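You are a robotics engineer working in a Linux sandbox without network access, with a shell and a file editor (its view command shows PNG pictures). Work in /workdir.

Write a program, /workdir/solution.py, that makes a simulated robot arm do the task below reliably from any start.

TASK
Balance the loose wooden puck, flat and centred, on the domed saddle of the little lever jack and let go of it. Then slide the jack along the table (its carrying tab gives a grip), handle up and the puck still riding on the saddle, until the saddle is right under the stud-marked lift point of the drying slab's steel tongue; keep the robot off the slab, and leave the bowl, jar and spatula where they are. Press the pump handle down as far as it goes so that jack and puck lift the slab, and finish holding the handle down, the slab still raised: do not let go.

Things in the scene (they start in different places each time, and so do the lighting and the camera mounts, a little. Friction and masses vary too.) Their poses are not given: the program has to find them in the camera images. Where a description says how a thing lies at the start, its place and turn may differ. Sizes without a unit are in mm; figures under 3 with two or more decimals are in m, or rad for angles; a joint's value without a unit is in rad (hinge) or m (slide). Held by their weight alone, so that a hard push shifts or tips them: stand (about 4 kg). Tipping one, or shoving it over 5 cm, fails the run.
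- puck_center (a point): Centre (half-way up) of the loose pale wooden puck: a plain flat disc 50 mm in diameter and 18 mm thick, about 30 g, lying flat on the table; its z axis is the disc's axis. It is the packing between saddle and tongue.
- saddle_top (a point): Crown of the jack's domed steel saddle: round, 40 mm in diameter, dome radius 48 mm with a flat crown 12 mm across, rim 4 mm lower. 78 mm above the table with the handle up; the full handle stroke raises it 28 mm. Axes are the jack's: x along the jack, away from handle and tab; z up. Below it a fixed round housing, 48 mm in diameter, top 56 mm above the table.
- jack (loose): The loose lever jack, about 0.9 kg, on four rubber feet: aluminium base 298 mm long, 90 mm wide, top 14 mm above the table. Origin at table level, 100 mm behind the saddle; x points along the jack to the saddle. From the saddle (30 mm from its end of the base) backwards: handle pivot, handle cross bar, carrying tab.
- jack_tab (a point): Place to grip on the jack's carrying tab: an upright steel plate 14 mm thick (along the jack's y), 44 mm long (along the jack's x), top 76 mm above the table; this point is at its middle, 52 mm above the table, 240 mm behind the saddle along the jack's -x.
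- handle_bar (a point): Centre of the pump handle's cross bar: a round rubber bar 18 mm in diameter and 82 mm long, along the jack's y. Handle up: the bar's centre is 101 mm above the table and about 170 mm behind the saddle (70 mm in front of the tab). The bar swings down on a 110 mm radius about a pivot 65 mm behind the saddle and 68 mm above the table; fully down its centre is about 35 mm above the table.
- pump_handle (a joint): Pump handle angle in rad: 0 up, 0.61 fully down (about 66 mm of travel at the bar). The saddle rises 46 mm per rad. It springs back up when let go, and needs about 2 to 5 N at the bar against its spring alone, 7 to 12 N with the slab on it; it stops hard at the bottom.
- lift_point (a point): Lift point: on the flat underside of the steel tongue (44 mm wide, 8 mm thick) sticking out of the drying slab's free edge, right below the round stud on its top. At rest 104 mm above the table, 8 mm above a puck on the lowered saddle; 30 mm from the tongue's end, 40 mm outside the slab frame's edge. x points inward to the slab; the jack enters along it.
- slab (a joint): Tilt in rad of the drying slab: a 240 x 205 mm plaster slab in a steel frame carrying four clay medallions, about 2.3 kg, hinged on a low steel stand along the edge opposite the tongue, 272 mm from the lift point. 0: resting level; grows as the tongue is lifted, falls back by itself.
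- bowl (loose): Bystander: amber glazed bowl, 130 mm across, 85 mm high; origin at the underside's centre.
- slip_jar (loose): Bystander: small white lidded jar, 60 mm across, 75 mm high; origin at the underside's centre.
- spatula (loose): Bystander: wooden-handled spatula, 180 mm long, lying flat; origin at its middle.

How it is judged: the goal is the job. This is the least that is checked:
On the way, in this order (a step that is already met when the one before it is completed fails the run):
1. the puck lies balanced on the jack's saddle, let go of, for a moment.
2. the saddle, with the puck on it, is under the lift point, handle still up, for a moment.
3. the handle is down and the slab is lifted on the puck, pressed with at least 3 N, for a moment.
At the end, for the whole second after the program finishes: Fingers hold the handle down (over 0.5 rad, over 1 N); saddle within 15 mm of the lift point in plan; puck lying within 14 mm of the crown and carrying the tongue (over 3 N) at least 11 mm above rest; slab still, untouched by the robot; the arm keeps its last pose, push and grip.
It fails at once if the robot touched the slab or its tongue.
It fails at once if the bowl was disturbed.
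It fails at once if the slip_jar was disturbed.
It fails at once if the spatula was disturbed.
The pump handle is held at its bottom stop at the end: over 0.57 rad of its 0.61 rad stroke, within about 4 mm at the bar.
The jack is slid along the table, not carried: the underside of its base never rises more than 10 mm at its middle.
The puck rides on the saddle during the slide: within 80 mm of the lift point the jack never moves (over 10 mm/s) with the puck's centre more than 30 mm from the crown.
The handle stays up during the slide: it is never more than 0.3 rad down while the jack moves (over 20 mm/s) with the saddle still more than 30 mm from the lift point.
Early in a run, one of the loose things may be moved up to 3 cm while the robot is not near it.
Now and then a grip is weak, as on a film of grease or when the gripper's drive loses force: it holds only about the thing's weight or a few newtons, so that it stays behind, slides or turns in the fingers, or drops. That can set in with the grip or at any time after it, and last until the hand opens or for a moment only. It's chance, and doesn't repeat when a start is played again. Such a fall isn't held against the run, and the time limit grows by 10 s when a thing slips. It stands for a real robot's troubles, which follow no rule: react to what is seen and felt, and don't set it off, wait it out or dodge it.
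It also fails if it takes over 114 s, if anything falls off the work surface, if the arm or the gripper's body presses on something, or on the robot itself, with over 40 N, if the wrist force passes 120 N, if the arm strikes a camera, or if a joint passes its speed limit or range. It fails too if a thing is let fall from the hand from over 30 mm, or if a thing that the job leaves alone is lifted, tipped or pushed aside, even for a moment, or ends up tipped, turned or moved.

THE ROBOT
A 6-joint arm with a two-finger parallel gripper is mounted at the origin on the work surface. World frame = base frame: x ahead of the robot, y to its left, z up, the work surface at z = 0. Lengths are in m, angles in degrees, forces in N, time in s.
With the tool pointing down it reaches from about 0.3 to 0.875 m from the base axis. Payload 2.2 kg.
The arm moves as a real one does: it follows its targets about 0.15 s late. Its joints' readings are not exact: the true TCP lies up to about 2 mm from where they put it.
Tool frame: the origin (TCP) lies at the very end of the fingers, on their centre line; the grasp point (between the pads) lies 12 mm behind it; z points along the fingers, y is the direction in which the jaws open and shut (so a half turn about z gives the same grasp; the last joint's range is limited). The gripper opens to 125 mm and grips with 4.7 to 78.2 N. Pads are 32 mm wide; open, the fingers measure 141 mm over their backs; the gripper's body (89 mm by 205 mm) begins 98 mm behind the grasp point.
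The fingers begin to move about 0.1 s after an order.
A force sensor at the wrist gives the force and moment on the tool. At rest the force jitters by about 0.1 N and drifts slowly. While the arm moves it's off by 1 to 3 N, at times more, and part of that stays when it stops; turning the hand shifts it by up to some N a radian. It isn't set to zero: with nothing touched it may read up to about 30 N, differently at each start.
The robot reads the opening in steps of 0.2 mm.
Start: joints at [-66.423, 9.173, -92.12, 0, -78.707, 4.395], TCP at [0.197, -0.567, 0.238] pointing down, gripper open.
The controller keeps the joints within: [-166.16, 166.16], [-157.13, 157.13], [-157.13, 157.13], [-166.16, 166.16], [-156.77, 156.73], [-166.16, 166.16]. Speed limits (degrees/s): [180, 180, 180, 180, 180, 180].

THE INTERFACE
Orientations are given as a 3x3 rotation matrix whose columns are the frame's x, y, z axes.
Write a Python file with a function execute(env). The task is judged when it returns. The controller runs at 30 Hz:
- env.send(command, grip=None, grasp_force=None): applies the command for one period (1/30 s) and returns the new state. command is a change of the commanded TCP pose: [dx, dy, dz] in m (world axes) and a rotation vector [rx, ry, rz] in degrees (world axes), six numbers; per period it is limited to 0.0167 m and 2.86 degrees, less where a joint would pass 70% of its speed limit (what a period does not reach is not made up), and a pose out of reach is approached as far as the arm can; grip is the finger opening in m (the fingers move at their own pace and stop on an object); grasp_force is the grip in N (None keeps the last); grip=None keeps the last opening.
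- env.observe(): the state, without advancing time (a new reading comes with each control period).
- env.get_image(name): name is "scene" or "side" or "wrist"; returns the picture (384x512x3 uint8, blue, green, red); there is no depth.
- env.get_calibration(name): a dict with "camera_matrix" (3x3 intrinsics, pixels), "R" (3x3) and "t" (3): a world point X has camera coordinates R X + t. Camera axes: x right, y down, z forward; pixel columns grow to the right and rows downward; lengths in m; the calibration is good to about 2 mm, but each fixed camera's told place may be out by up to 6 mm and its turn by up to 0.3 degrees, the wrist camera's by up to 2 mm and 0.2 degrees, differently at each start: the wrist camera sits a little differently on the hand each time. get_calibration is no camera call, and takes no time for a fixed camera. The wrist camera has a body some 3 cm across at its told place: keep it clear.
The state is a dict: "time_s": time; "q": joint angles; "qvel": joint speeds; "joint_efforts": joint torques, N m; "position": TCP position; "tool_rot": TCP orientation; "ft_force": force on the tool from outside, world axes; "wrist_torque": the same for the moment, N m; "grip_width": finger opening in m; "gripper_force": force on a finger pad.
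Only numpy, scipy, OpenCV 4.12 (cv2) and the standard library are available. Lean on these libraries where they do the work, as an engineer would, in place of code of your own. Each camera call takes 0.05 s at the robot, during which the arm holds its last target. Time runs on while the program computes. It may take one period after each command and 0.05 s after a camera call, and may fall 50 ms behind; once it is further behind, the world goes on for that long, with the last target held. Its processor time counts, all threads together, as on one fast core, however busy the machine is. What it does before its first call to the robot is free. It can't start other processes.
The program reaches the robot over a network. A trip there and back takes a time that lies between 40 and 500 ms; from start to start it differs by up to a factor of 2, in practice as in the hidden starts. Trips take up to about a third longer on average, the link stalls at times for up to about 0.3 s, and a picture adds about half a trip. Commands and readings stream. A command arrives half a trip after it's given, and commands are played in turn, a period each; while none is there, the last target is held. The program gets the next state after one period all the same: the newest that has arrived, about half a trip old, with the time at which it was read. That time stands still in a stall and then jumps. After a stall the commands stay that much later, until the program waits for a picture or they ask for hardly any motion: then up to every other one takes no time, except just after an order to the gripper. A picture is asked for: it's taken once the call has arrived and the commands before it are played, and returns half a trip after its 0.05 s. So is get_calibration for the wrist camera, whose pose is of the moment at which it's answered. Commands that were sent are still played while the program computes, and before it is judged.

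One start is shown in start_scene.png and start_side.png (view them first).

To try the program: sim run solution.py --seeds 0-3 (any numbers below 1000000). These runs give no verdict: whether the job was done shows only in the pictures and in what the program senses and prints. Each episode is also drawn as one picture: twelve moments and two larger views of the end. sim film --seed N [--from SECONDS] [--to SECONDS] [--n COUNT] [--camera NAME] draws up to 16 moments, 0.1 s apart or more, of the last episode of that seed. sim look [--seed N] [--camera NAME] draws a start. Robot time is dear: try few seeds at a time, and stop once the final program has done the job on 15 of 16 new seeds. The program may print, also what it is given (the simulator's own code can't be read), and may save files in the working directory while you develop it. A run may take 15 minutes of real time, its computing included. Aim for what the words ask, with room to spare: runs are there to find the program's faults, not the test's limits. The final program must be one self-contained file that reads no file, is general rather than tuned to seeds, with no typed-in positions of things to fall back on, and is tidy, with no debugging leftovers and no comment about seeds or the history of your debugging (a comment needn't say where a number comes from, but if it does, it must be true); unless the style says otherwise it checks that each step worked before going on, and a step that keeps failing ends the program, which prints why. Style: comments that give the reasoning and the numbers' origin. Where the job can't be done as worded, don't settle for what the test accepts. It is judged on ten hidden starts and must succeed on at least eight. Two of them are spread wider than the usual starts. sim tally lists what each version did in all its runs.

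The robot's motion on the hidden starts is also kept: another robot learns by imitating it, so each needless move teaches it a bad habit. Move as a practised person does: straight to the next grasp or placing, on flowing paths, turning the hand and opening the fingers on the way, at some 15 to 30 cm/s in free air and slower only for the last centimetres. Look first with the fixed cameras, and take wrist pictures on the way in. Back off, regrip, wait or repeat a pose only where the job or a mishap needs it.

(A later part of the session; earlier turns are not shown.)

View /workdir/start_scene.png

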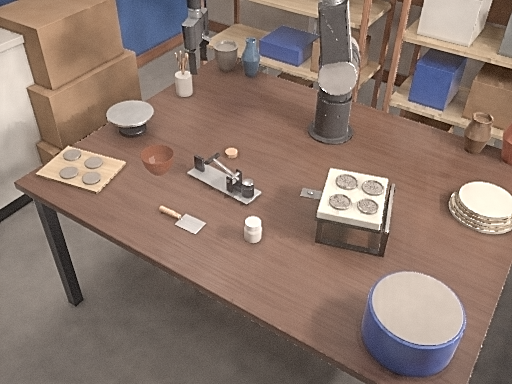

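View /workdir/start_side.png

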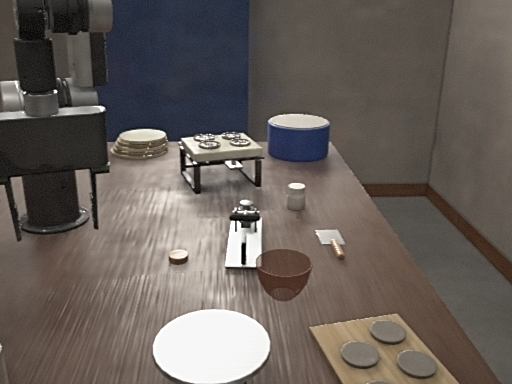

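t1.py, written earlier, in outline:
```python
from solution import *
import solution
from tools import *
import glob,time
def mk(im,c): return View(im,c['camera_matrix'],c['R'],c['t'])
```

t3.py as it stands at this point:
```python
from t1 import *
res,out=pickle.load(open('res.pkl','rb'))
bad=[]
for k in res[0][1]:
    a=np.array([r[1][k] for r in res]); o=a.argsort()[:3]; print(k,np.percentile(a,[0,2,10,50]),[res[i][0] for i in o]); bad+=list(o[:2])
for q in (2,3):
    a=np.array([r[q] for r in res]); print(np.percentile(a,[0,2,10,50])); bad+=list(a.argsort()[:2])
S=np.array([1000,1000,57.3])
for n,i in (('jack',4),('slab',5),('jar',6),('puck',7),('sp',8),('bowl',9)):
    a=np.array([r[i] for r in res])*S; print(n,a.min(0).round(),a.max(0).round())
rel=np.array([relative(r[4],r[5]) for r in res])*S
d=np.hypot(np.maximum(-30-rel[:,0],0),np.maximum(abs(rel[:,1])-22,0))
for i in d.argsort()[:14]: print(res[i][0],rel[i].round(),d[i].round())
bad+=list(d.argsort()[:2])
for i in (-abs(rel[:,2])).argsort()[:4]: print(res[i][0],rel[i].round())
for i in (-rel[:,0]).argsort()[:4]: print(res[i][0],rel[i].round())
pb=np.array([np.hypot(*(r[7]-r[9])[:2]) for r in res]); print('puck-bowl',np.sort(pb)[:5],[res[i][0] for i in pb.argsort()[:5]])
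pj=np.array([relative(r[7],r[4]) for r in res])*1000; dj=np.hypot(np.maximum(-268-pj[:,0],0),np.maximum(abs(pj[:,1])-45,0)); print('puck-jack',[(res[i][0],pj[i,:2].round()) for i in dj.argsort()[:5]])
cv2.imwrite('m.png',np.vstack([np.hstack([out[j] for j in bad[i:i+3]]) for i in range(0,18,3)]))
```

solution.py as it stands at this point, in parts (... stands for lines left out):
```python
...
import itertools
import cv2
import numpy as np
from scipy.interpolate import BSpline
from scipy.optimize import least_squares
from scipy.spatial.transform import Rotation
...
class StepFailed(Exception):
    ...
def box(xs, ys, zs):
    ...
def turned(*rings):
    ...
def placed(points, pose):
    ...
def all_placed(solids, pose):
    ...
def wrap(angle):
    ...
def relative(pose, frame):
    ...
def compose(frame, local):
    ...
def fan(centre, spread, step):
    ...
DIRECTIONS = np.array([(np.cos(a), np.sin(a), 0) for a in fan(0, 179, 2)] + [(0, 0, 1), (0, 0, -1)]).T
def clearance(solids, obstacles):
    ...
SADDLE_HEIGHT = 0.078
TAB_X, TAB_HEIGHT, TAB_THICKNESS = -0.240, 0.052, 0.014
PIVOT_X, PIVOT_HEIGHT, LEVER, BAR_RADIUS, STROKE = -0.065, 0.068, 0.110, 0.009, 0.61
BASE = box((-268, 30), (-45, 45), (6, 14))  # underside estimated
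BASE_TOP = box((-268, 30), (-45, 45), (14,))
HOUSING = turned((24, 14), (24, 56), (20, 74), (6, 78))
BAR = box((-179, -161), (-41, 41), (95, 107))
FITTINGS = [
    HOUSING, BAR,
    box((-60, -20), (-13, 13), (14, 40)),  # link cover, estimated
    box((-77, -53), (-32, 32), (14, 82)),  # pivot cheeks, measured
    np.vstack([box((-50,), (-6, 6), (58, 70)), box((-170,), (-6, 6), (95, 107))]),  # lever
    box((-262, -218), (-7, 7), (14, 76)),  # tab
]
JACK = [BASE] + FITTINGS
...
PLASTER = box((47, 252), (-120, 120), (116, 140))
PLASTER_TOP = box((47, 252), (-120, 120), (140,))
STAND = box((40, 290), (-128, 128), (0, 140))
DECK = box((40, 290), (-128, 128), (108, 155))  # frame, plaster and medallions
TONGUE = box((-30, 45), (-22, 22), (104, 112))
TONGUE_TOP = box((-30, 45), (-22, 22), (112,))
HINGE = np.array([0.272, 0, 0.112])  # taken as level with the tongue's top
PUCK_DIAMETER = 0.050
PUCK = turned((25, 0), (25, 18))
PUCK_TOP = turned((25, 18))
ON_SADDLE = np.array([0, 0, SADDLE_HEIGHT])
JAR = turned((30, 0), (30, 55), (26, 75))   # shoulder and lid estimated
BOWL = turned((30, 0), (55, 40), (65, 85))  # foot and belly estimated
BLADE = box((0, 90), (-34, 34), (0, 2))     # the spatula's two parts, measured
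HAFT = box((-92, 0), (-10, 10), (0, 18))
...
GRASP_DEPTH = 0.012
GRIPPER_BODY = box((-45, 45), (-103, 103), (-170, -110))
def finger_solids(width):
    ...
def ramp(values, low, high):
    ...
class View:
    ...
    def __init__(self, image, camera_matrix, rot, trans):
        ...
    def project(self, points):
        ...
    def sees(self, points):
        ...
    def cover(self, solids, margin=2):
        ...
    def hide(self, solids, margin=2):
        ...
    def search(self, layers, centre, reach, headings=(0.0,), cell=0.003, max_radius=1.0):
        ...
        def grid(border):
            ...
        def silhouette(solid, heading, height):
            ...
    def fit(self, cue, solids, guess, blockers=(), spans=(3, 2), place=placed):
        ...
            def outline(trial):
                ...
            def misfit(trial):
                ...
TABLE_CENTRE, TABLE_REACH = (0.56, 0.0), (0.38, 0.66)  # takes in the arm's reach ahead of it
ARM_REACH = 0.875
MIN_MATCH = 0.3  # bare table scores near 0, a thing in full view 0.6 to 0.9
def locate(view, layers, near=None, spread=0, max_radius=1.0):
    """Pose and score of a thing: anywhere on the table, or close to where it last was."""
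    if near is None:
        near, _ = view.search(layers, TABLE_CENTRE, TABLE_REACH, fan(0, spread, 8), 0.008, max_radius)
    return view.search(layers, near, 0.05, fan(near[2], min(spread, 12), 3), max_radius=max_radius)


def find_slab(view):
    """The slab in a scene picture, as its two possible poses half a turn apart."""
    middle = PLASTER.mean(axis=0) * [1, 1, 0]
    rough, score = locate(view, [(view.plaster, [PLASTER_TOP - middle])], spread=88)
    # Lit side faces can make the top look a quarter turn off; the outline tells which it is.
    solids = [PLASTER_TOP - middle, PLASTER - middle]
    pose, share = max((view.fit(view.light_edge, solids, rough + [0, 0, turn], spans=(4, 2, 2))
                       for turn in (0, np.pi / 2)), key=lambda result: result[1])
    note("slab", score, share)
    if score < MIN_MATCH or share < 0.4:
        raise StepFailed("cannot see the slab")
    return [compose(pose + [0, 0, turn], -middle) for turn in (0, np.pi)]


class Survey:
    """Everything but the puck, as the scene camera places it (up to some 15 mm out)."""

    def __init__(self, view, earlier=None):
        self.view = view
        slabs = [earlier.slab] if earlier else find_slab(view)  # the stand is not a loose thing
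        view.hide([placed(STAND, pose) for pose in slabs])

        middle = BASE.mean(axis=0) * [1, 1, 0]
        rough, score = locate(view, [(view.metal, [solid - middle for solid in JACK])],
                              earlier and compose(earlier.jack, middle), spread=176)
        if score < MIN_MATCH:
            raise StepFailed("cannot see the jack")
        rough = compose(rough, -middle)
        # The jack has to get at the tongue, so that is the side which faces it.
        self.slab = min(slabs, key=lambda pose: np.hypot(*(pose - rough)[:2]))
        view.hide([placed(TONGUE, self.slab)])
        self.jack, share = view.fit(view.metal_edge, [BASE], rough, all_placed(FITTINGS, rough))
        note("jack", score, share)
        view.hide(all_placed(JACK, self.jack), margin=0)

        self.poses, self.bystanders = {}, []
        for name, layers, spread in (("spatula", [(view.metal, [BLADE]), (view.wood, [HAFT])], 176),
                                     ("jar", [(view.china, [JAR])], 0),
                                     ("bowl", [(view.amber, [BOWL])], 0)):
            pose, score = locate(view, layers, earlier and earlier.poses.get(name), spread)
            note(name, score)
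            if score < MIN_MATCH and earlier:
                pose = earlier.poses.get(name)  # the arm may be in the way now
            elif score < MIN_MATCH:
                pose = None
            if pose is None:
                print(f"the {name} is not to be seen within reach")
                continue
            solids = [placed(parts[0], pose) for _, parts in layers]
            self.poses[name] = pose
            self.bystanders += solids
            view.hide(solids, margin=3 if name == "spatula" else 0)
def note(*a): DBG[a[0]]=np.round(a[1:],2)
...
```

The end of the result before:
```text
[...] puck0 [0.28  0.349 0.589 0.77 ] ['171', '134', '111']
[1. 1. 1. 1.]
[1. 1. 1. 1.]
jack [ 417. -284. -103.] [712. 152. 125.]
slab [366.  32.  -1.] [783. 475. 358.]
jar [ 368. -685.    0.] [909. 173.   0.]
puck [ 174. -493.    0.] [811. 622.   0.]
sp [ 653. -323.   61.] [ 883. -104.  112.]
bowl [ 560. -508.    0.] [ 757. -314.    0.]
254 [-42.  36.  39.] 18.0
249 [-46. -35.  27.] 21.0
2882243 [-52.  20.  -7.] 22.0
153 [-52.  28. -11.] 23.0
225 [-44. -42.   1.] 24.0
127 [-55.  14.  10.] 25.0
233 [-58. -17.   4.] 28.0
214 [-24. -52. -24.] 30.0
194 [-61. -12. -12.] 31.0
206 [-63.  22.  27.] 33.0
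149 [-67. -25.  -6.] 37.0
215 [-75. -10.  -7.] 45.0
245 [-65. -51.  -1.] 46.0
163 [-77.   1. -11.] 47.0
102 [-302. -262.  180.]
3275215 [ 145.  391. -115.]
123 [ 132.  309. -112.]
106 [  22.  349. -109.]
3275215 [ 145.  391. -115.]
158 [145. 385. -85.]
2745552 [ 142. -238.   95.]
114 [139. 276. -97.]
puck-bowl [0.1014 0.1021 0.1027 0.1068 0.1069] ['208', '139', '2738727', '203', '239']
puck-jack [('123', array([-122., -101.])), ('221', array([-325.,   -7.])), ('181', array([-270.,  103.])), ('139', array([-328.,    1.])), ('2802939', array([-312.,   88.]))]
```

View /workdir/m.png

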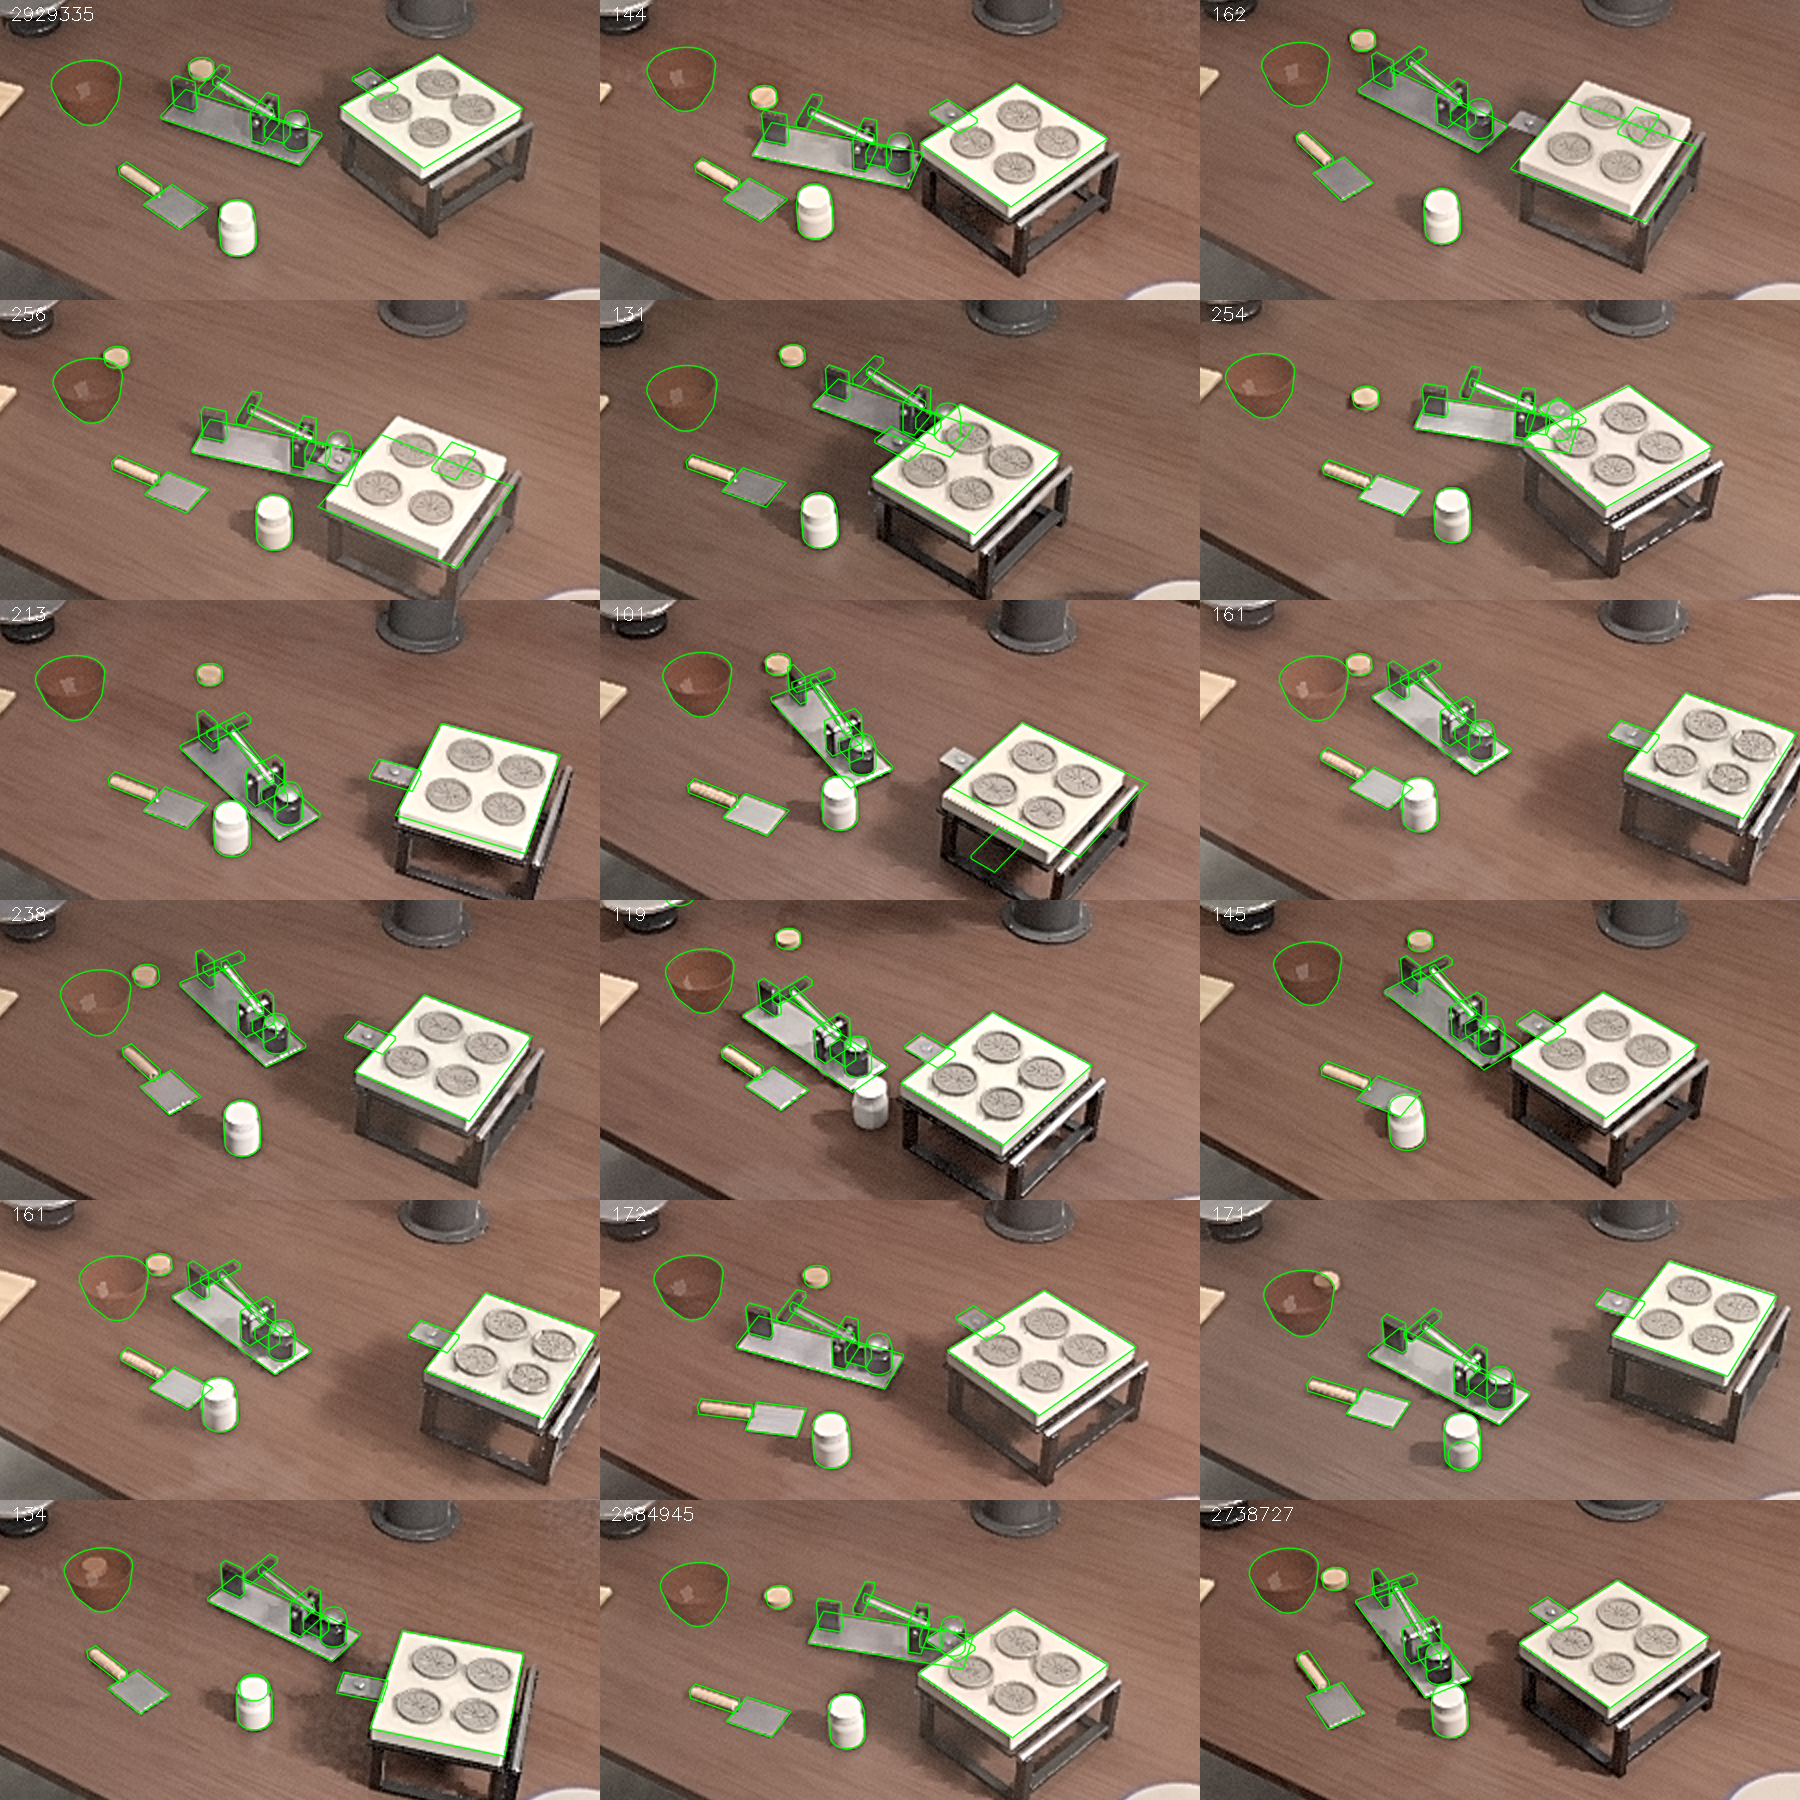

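```bash
cd /workdir; python3 - <<'E'
s=open('solution.py').read()
a=s.index("    rough, score = locate(view, [(view.plaster"); b=s.index('    note("slab"')
s=s[:a]+'''    solids = [PLASTER_TOP - middle, PLASTER - middle]
    rough, score = locate(view, [(view.plaster, solids[1:])], spread=88)
    # The side faces may be lit or shaded, and that can make the slab look a quarter turn
    # off. Each reading is tried, and the one whose outline lies on edges is kept.
    guesses = [view.search([(view.plaster, [solid])], rough, 0.03, fan(rough[2] + turn, 8, 4), 0.004)[0]
               for solid in solids for turn in (0, np.pi / 2)]
    pose, share = max((view.fit(view.light_edge, solids, guess, spans=(3, 2, 2)) for guess in guesses),
                      key=lambda result: result[1])
'''+s[b:]
s=s.replace("view.hide([placed(STAND, pose) for pose in slabs])","view.hide([placed(PLASTER, pose) for pose in slabs], margin=3)")
s=s.replace("""[BASE], rough, all_placed(FITTINGS, rough))""","""[BASE], rough,
                                    all_placed(FITTINGS, rough) + [placed(STAND, self.slab)])""")
s=s.replace("""            view.hide(solids, margin=3 if name == "spatula" else 0)
""","""            if name != "bowl":  # the puck can show through its glaze
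                view.hide(solids, margin=3)
""")
open('solution.py','w').write(s)
E
OMP_NUM_THREADS=1 python3 t1.py | tail -8; python3 t3.py
```

View /workdir/m.png

```text
3025816 0.47 0.75 0.41 [-5.  2.  0.]
3058762 0.47 0.8 0.61 [-8. -2.  0.]
3075824 0.47 0.8 0.6 [5. 2. 0.]
3089604 0.46 0.74 0.8 [11.  8.  0.]
3096274 0.47 0.8 0.66 [-8. -5.  0.]
3139716 0.46 0.8 0.51 [ 0. -0.  0.]
3266474 0.45 0.76 0.67 [-8. 11.  0.]
3275215 0.47 0.82 0.7 [ 6. 32.  0.]
slab0 [0.6    0.6566 0.75   0.84  ] ['227', '165', '244']
slab1 [0.56   0.6266 0.743  0.89  ] ['239', '240', '202']
jack0 [0.54   0.5966 0.7    0.76  ] ['131', '254', '157']
jack1 [0.71   0.7266 0.81   0.885 ] ['213', '101', '224']
spatula0 [0.53   0.6066 0.66   0.72  ] ['161', '238', '187']
jar0 [0.54   0.6666 0.75   0.9   ] ['145', '209', '227']
bowl0 [0.51   0.5666 0.673  0.77  ] ['161', '172', '2887389']
puck0 [0.29   0.5066 0.64   0.78  ] ['134', '111', '171']
[1. 1. 1. 1.]
[1. 1. 1. 1.]
jack [ 417. -284. -103.] [712. 152. 126.]
slab [365.  33.   4.] [774. 413. 356.]
jar [694. -30.   0.] [909. 173.   0.]
puck [ 193. -493.    0.] [616. 645.   0.]
sp [ 653. -323.   61.] [ 883. -104.  112.]
bowl [ 560. -508.    0.] [ 757. -314.    0.]
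254 [-41.  37.  39.] 18.0
249 [-46. -35.  26.] 21.0
153 [-52.  28. -10.] 23.0
2882243 [-54.  20.  -7.] 24.0
127 [-55.  -7.  10.] 25.0
225 [-45. -42.   1.] 25.0
233 [-59. -17.   3.] 29.0
194 [-60. -12. -12.] 30.0
214 [-23. -52. -24.] 30.0
206 [-63.  23.  28.] 33.0
149 [-69. -25.  -6.] 39.0
2745552 [-71. -11.   5.] 41.0
245 [-65. -51.  -1.] 46.0
163 [-77.   1. -11.] 47.0
102 [-302. -262.  180.]
101 [  99.  352. -108.]
205 [  30. -395.   94.]
240 [ 86. 351. -87.]
202 [ 114. -373.   70.]
101 [  99.  352. -108.]
240 [ 86. 351. -87.]
190 [  76. -198.   -1.]
puck-bowl [0.1014 0.1029 0.1041 0.1068 0.1069] ['208', '2738727', '139', '203', '239']
puck-jack [('123', array([-122., -101.])), ('221', array([-325.,   -7.])), ('181', array([-270.,  103.])), ('139', array([-328.,    3.])), ('2802939', array([-312.,   88.]))]
```

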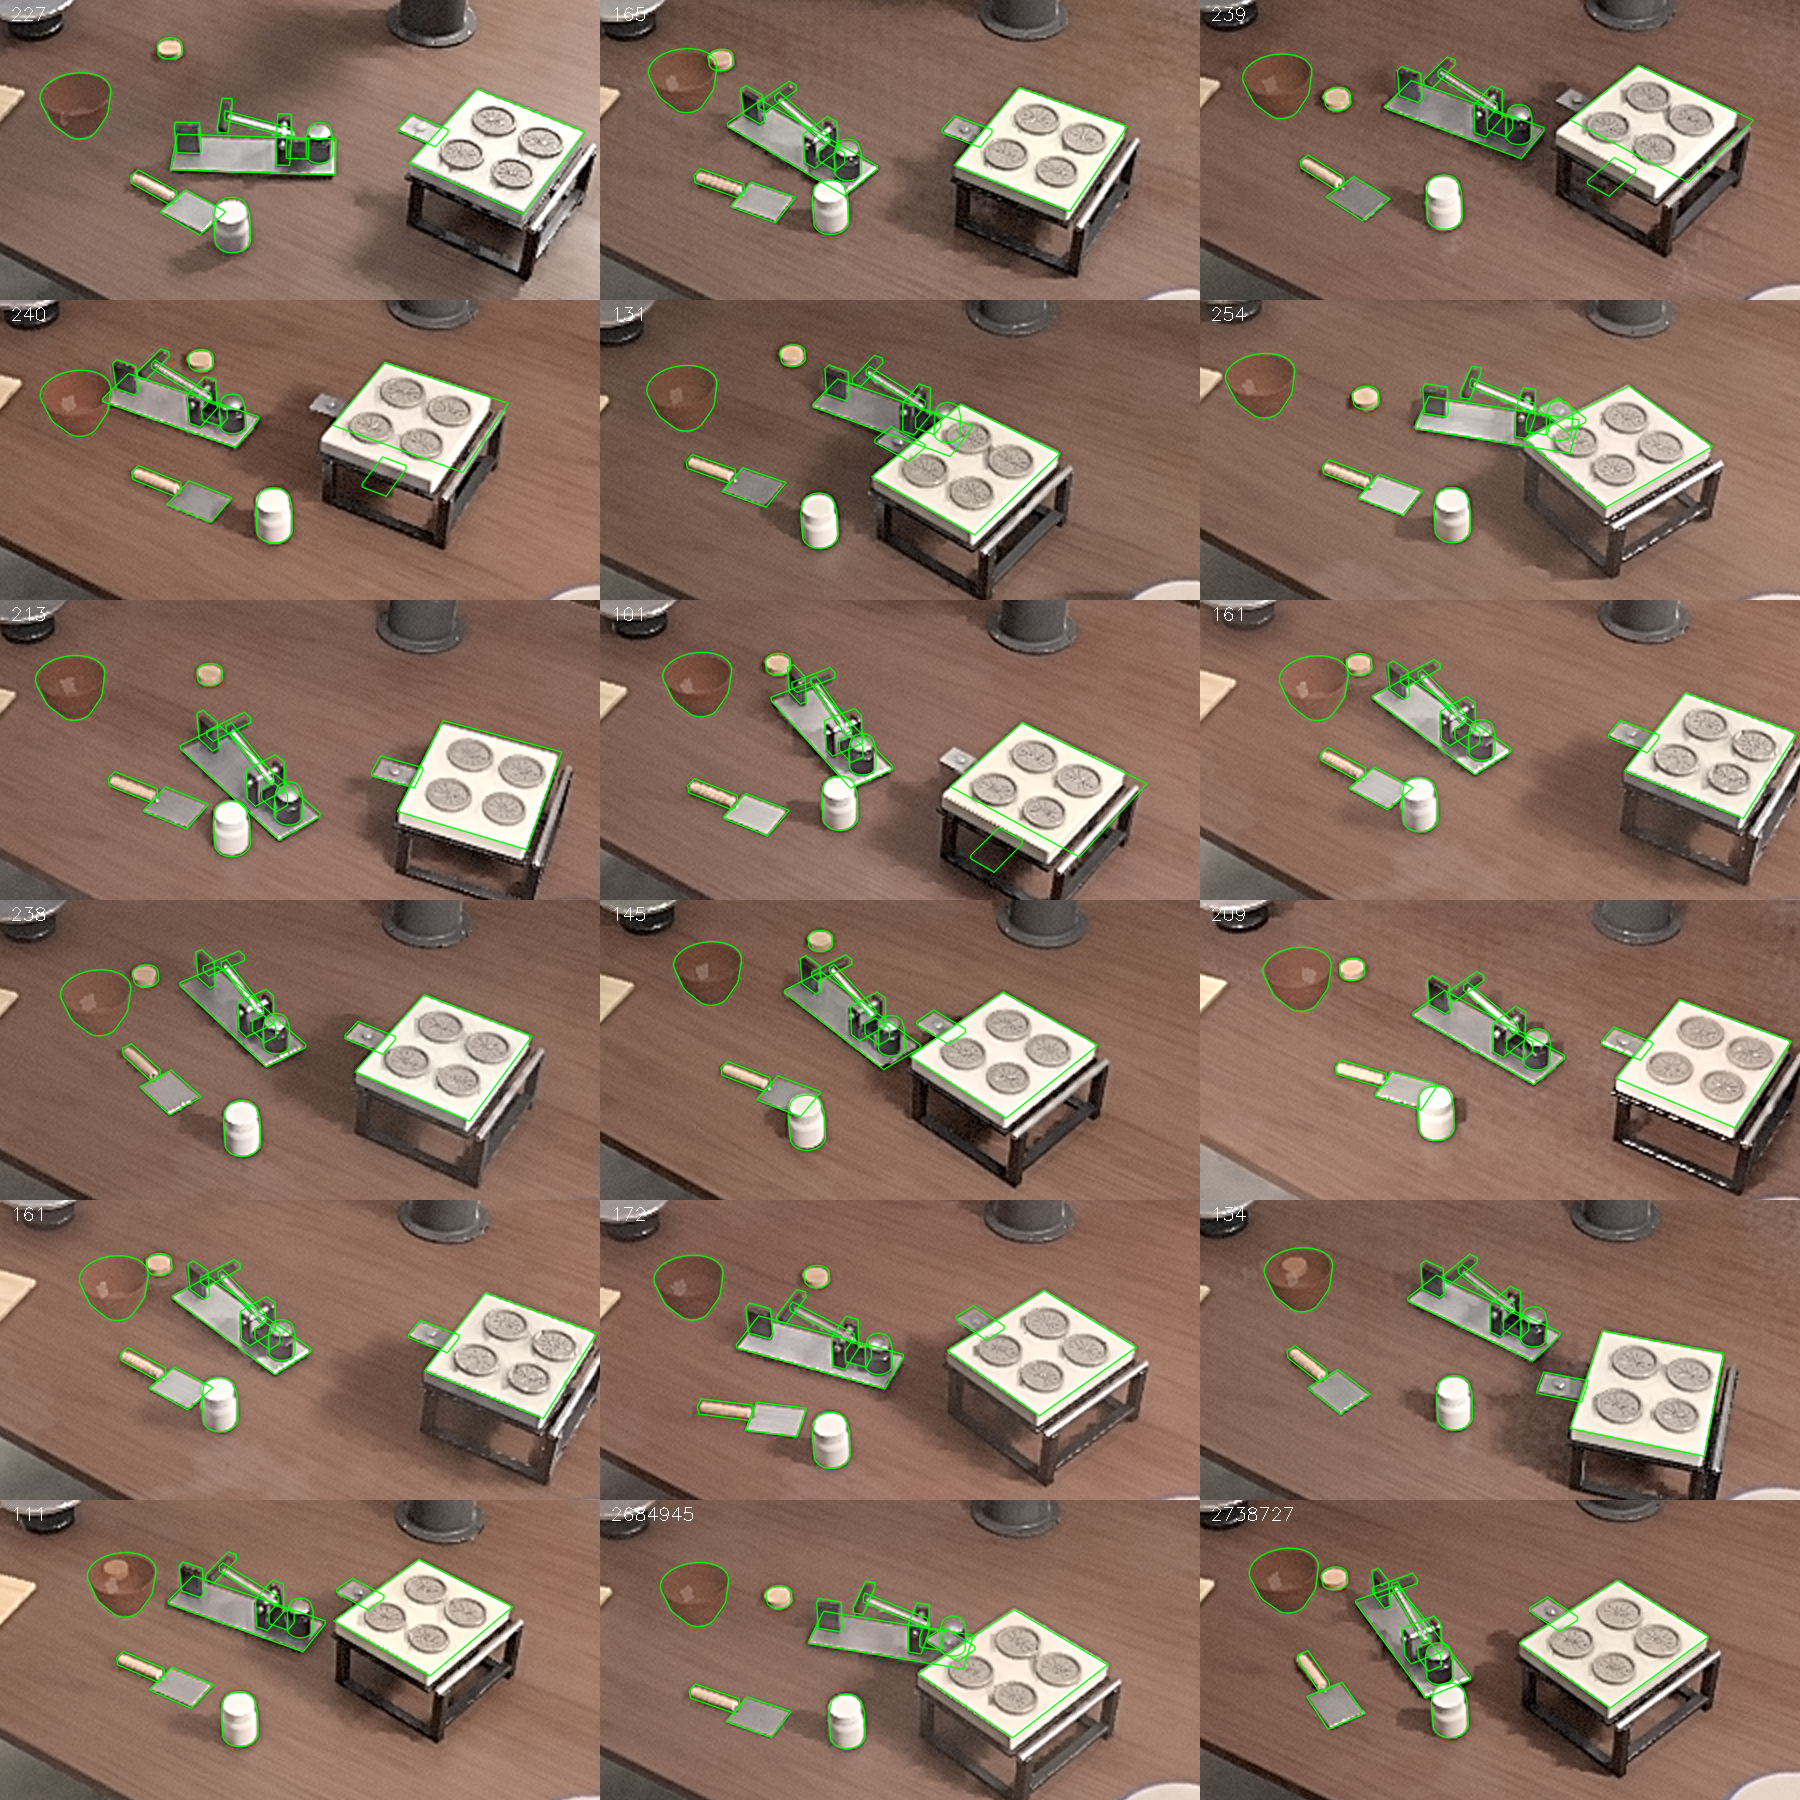

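```bash
cd /workdir; cat > t4.py <<'E'
from t1 import *
res,out=pickle.load(open('res.pkl','rb'))
A=[];B=[]
for f,r in zip(fs,res):
    d=pickle.load(open(f,'rb')); v=mk(*d['scene'])
    mid=np.array([.1495,0,.14])
    def pl(P,q): return placed((P-mid)*[1+q[3]/.205,1+q[4]/.24,1+q[5]/.024]+mid,q)
    q,sh=v.fit(v.light_edge,[PLASTER_TOP,PLASTER],[*r[5],0,0,0],spans=(2,2,2),place=pl)
    mid=np.array([-.119,0,.014])
    def pl(P,q): return placed((P-mid)*[1+q[3]/.298,1+q[4]/.09,1]+mid,q)
    q2,sh2=v.fit(v.metal_edge,[BASE],[*r[4],0,0],all_placed(FITTINGS,r[4])+[placed(STAND,r[5]),placed(TONGUE,r[5]),placed(JAR,r[6])],spans=(2,2,2),place=pl)
    print(f[7:14],q[3:]*1000,round(sh,2),q2[3:]*1000,round(sh2,2),d['scene'][1]['camera_matrix'][0,0].round(),-d['scene'][1]['R'].T@d['scene'][1]['t']); A.append(np.r_[q[3:],q2[3:]])
print(np.median(A,0)*1000)
D=[pickle.load(open(f,'rb')) for f in fs]
cs=[d['scene'][1] for d in D]; Rm=Rotation.from_matrix([c['R'] for c in cs]).mean().as_matrix(); C=np.mean([-c['R'].T@c['t'] for c in cs],0)
mc=dict(camera_matrix=np.mean([c['camera_matrix'] for c in cs],0),R=Rm,t=-Rm@C)
for n in (239,240,101,205):
    view=mk(cv2.imread(f'looks/{n}.png'),mc); middle = PLASTER.mean(axis=0) * [1, 1, 0]
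    solids = [PLASTER_TOP - middle, PLASTER - middle]
    rough, score = locate(view, [(view.plaster, solids[1:])], spread=88)
    for solid in solids:
      for turn in (0,np.pi/2):
        g,s=view.search([(view.plaster, [solid])], rough, 0.03, fan(rough[2] + turn, 8, 4), 0.004)
        print(n,g,round(s,2),view.fit(view.light_edge, solids, g, spans=(3, 2, 2)))
E
python3 t4.py
```

```text
2684945 [2.282  3.491  2.4259] 0.92 [-0.1258 -6.9144] 1.0 521.0 [1.7902 0.7786 1.2964]
2738727 [-0.004   1.0504  2.3823] 0.99 [-6.9262 -5.1127] 1.0 521.0 [1.7761 0.7433 1.3099]
2745552 [0.2682 1.1468 1.1501] 0.96 [-6.1921 -7.4177] 1.0 521.0 [1.8    0.7625 1.2977]
2802939 [-1.0846 -0.4912  3.6627] 0.91 [ 0.0873 -7.2999] 1.0 521.0 [1.7879 0.7477 1.2944]
2817980 [0.2284 3.2651 0.2449] 0.96 [-3.9063 -5.9759] 1.0 521.0 [1.7782 0.7392 1.2725]
2882243 [ 0.4388 -0.7211  3.8754] 0.97 [-1.7523 -7.0561] 1.0 521.0 [1.7769 0.7554 1.3023]
2887389 [-0.2206  1.1752  1.5833] 0.99 [-6.0136 -6.32  ] 1.0 521.0 [1.7769 0.7382 1.2808]
2891532 [0.9782 3.7125 3.0295] 0.88 [-1.9879 -4.9396] 0.99 521.0 [1.775  0.7629 1.3093]
2924789 [0.0757 1.1559 0.8771] 0.89 [-0.9622 -7.5557] 1.0 521.0 [1.7871 0.7478 1.3105]
2929335 [ 0.2556 -0.2065  1.3764] 0.87 [-6.7961 -8.3901] 1.0 521.0 [1.7866 0.7657 1.2761]
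2933431 [1.7811 4.7589 0.0579] 0.98 [-2.7762 -3.9737] 1.0 521.0 [1.8029 0.7558 1.2849]
2968628 [1.7065 2.627  0.7404] 0.88 [-3.4871 -4.2415] 1.0 521.0 [1.7697 0.7793 1.2943]
2987321 [1.0552 3.8928 1.431 ] 0.89 [-1.2486 -7.2234] 1.0 521.0 [1.7673 0.7475 1.2714]
2993068 [-0.3124  1.0495  1.2504] 0.89 [-3.7122 -7.4126] 1.0 521.0 [1.7785 0.7679 1.2936]
2994256 [0.9982 2.256  0.9167] 0.99 [-5.4484 -7.8253] 1.0 521.0 [1.7825 0.7699 1.282 ]
3025102 [-0.6337  0.8914  0.5898] 1.0 [-7.1474 -5.6735] 1.0 521.0 [1.7993 0.7597 1.2822]
3025816 [1.1975 2.4823 0.4995] 0.97 [-3.3377 -6.0309] 1.0 521.0 [1.8069 0.7614 1.2705]
3058762 [-0.6023  1.0453  1.4277] 0.9 [-4.4652 -5.1081] 1.0 521.0 [1.7804 0.7666 1.2869]
3075824 [-0.3047  2.0999  0.8361] 0.9 [-5.9588 -5.7305] 1.0 521.0 [1.7937 0.7705 1.2942]
3089604 [-1.2532  0.974   3.7398] 0.89 [-3.0246 -5.5506] 1.0 521.0 [1.7873 0.779  1.3029]
3096274 [-0.0885  1.3801  0.899 ] 1.0 [-6.2539 -7.6722] 0.99 521.0 [1.7937 0.7527 1.2885]
3139716 [0.3308 2.5836 0.8527] 1.0 [-2.6532 -5.3954] 1.0 521.0 [1.7935 0.7536 1.2963]
3266474 [-0.3776  0.9513  1.3285] 0.8 [-3.1424 -6.0726] 1.0 521.0 [1.7809 0.7685 1.3056]
3275215 [1.7434 4.6782 1.1573] 0.89 [-2.7371 -4.0561] 1.0 521.0 [1.7814 0.75   1.2967]
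[ 0.242   1.2776  1.2038 -3.4124 -6.0518]
239 [0.484  0.258  1.3963] 0.53 (array([0.4884, 0.2597, 1.416 ]), np.float64(0.5472972972972973))
239 [0.46   0.262  2.9671] 0.59 (array([0.4643, 0.2625, 2.9875]), np.float64(0.40268456375838924))
239 [0.48   0.262  1.3963] 0.81 (array([0.4831, 0.2604, 1.41  ]), np.float64(0.511864406779661))
239 [0.464  0.278  2.9671] 0.63 (array([0.4668, 0.2793, 2.9842]), np.float64(0.5633333333333334))
240 [ 0.508   0.202  -1.4661] 0.56 (array([ 0.5068,  0.1967, -1.5385]), np.float64(0.506896551724138))
240 [0.484  0.214  0.0349] 0.62 (array([0.4887, 0.2129, 0.0365]), np.float64(0.5777027027027027))
240 [ 0.504   0.198  -1.5359] 0.82 (array([ 0.5068,  0.1968, -1.5386]), np.float64(0.5275862068965518))
240 [0.484  0.21   0.0349] 0.63 (array([0.4886, 0.2129, 0.0374]), np.float64(0.5709459459459459))
101 [ 0.62    0.329  -0.1571] 0.58 (array([ 0.6258,  0.3304, -0.1281]), np.float64(0.6432926829268293))
101 [0.636  0.313  1.4835] 0.8 (array([0.6308, 0.313 , 1.446 ]), np.float64(0.5))
101 [ 0.624   0.321  -0.0873] 0.73 (array([ 0.626 ,  0.3303, -0.1288]), np.float64(0.6524390243902439))
101 [0.628  0.309  1.4835] 0.75 (array([0.6306, 0.313 , 1.4471]), np.float64(0.5))
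205 [ 0.522   0.41   -1.4835] 0.62 (array([ 0.5231,  0.4103, -1.509 ]), np.float64(0.5032258064516129))
205 [0.466  0.422  0.0873] 0.6 (array([0.4706, 0.4208, 0.0677]), np.float64(0.625))
205 [ 0.49    0.406  -1.4835] 0.76 (array([ 0.4977,  0.4076, -1.5062]), np.float64(0.630718954248366))
205 [0.514  0.422  0.0873] 0.62 (array([0.5146, 0.4238, 0.0697]), np.float64(0.6614420062695925))
```

```bash
cd /workdir; python3 - <<'E'
s=open('solution.py').read()
a=s.index("def find_slab"); b=s.index('class Survey')
s=s[:a]+'''def find_slab(view):
    """The slab in a scene picture, as its two possible poses half a turn apart."""
    middle = PLASTER.mean(axis=0) * [1, 1, 0]
    solids = [PLASTER_TOP - middle, PLASTER - middle]
    rough, _ = locate(view, [(view.plaster, solids[1:])], spread=88)
    # The side faces may be lit or shaded, which can make the slab look a quarter turn off.
    # Each reading is tried and judged by its match, its outline and a tongue sticking out.
    readings = []
    for solid, turn in itertools.product(solids, (0, np.pi / 2)):
        guess, score = view.search([(view.plaster, [solid])], rough, 0.03, fan(rough[2] + turn, 8, 4), 0.004)
        centre, share = view.fit(view.light_edge, solids, guess, spans=(3, 2, 2))
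        poses = [compose(centre + [0, 0, flip], -middle) for flip in (0, np.pi)]
        off_plaster = np.where(view.cover([placed(PLASTER, poses[0])]), 0.5, view.metal)
        tongue = max(view.search([(off_plaster, [TONGUE_TOP])], pose, 0.006, pose[2:])[1] for pose in poses)
        readings.append((score + share + tongue, score, poses))
    _, score, poses = max(readings, key=lambda reading: reading[0])
    note("slab", score, _, _ - max(r[0] for r in readings if abs(np.sin(r[2][0][2]-poses[0][2]))>.5))
    if score < MIN_MATCH:
        raise StepFailed("cannot see the slab")
    return poses


'''+s[b:]
a=s.index("        middle = BASE.mean"); b=s.index('        note("jack"')
s=s[:a]+'''        middle = BASE.mean(axis=0) * [1, 1, 0]
        layers = [(view.metal, [solid - middle for solid in JACK])]
        rough, _ = locate(view, layers, earlier and compose(earlier.jack, middle), spread=176)
        # Each of the two looks much the same from either end, but tongue and saddle face
        # each other.
        self.slab = min(slabs, key=lambda pose: np.hypot(*(pose - rough)[:2]))
        if np.cos(rough[2] - self.slab[2]) < 0:
            rough[2] += np.pi
        view.hide([placed(TONGUE, self.slab)])
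        rough, score = view.search(layers, rough, 0.04, fan(rough[2], 4, 2))
        if score < MIN_MATCH:
            raise StepFailed("cannot see the jack")
        rough = compose(rough, -middle)
        self.jack, share = view.fit(view.metal_edge, [BASE_TOP], rough,
                                    all_placed(FITTINGS, rough) + [placed(STAND, self.slab)])
'''+s[b:]
open('solution.py','w').write(s)
E
OMP_NUM_THREADS=1 python3 t1.py | tail -3; sed -i 's/range(0,18,3)/range(0,12,3)/' t3.py; python3 t3.py
```

View /workdir/m.png

```text
3139716 0.49 0.8 0.51 [ 0. -0.  0.]
3266474 0.52 0.76 0.67 [-8. 11.  0.]
3275215 0.6 0.82 0.7 [ 6. 32.  0.]
slab0 [0.61   0.7366 0.79   0.85  ] ['227', '2987321', '186']
slab1 [1.65 1.76 1.96 2.19] ['113', '169', '101']
slab2 [0.08   0.3864 0.633  0.87  ] ['113', '101', '242']
jack0 [0.52   0.5666 0.693  0.76  ] ['131', '254', '157']
jack1 [0.79   0.8732 0.91   1.    ] ['150', '224', '216']
spatula0 [0.53   0.6066 0.66   0.72  ] ['161', '238', '187']
jar0 [0.45  0.643 0.73  0.895] ['250', '145', '209']
bowl0 [0.51   0.5666 0.673  0.77  ] ['161', '172', '2887389']
puck0 [0.29   0.5264 0.66   0.78  ] ['134', '111', '171']
[1. 1. 1. 1.]
[1. 1. 1. 1.]
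jack [ 418. -140.   56.] [719. 156. 126.]
slab [418.  33.  69.] [674. 308. 115.]
jar [ 155. -671.    0.] [909. 173.   0.]
puck [ 193. -493.    0.] [616. 645.   0.]
sp [ 653. -323.   61.] [ 883. -104.  112.]
bowl [ 560. -508.    0.] [ 757. -314.    0.]
254 [-37.  31.  39.] 12.0
2882243 [-52.  13.  -7.] 22.0
249 [-42. -42.  26.] 23.0
153 [-55.  21. -10.] 25.0
206 [-59.  16.  28.] 29.0
233 [-59. -25.   3.] 29.0
127 [-60. -15.  10.] 30.0
225 [-46. -49.   1.] 31.0
194 [-62. -18. -12.] 32.0
214 [-26. -58. -25.] 36.0
149 [-66. -32.  -6.] 38.0
2745552 [-70. -17.   5.] 40.0
255 [-49.  61.  37.] 44.0
215 [-75. -17.  -7.] 45.0
254 [-37.  31.  39.]
255 [-49.  61.  37.]
157 [-25. 155.  34.]
125 [-88. -58.  33.]
190 [  80. -204.   -1.]
167 [   2. -188.   17.]
196 [   1. -133.    4.]
258 [  -5. -110.   -1.]
puck-bowl [0.1014 0.1029 0.1041 0.1068 0.1069] ['208', '2738727', '139', '203', '239']
puck-jack [('123', array([-131.,  -98.])), ('221', array([-329.,    0.])), ('225', array([-330.,  -41.])), ('139', array([-333.,   10.])), ('181', array([-273.,  110.]))]
```

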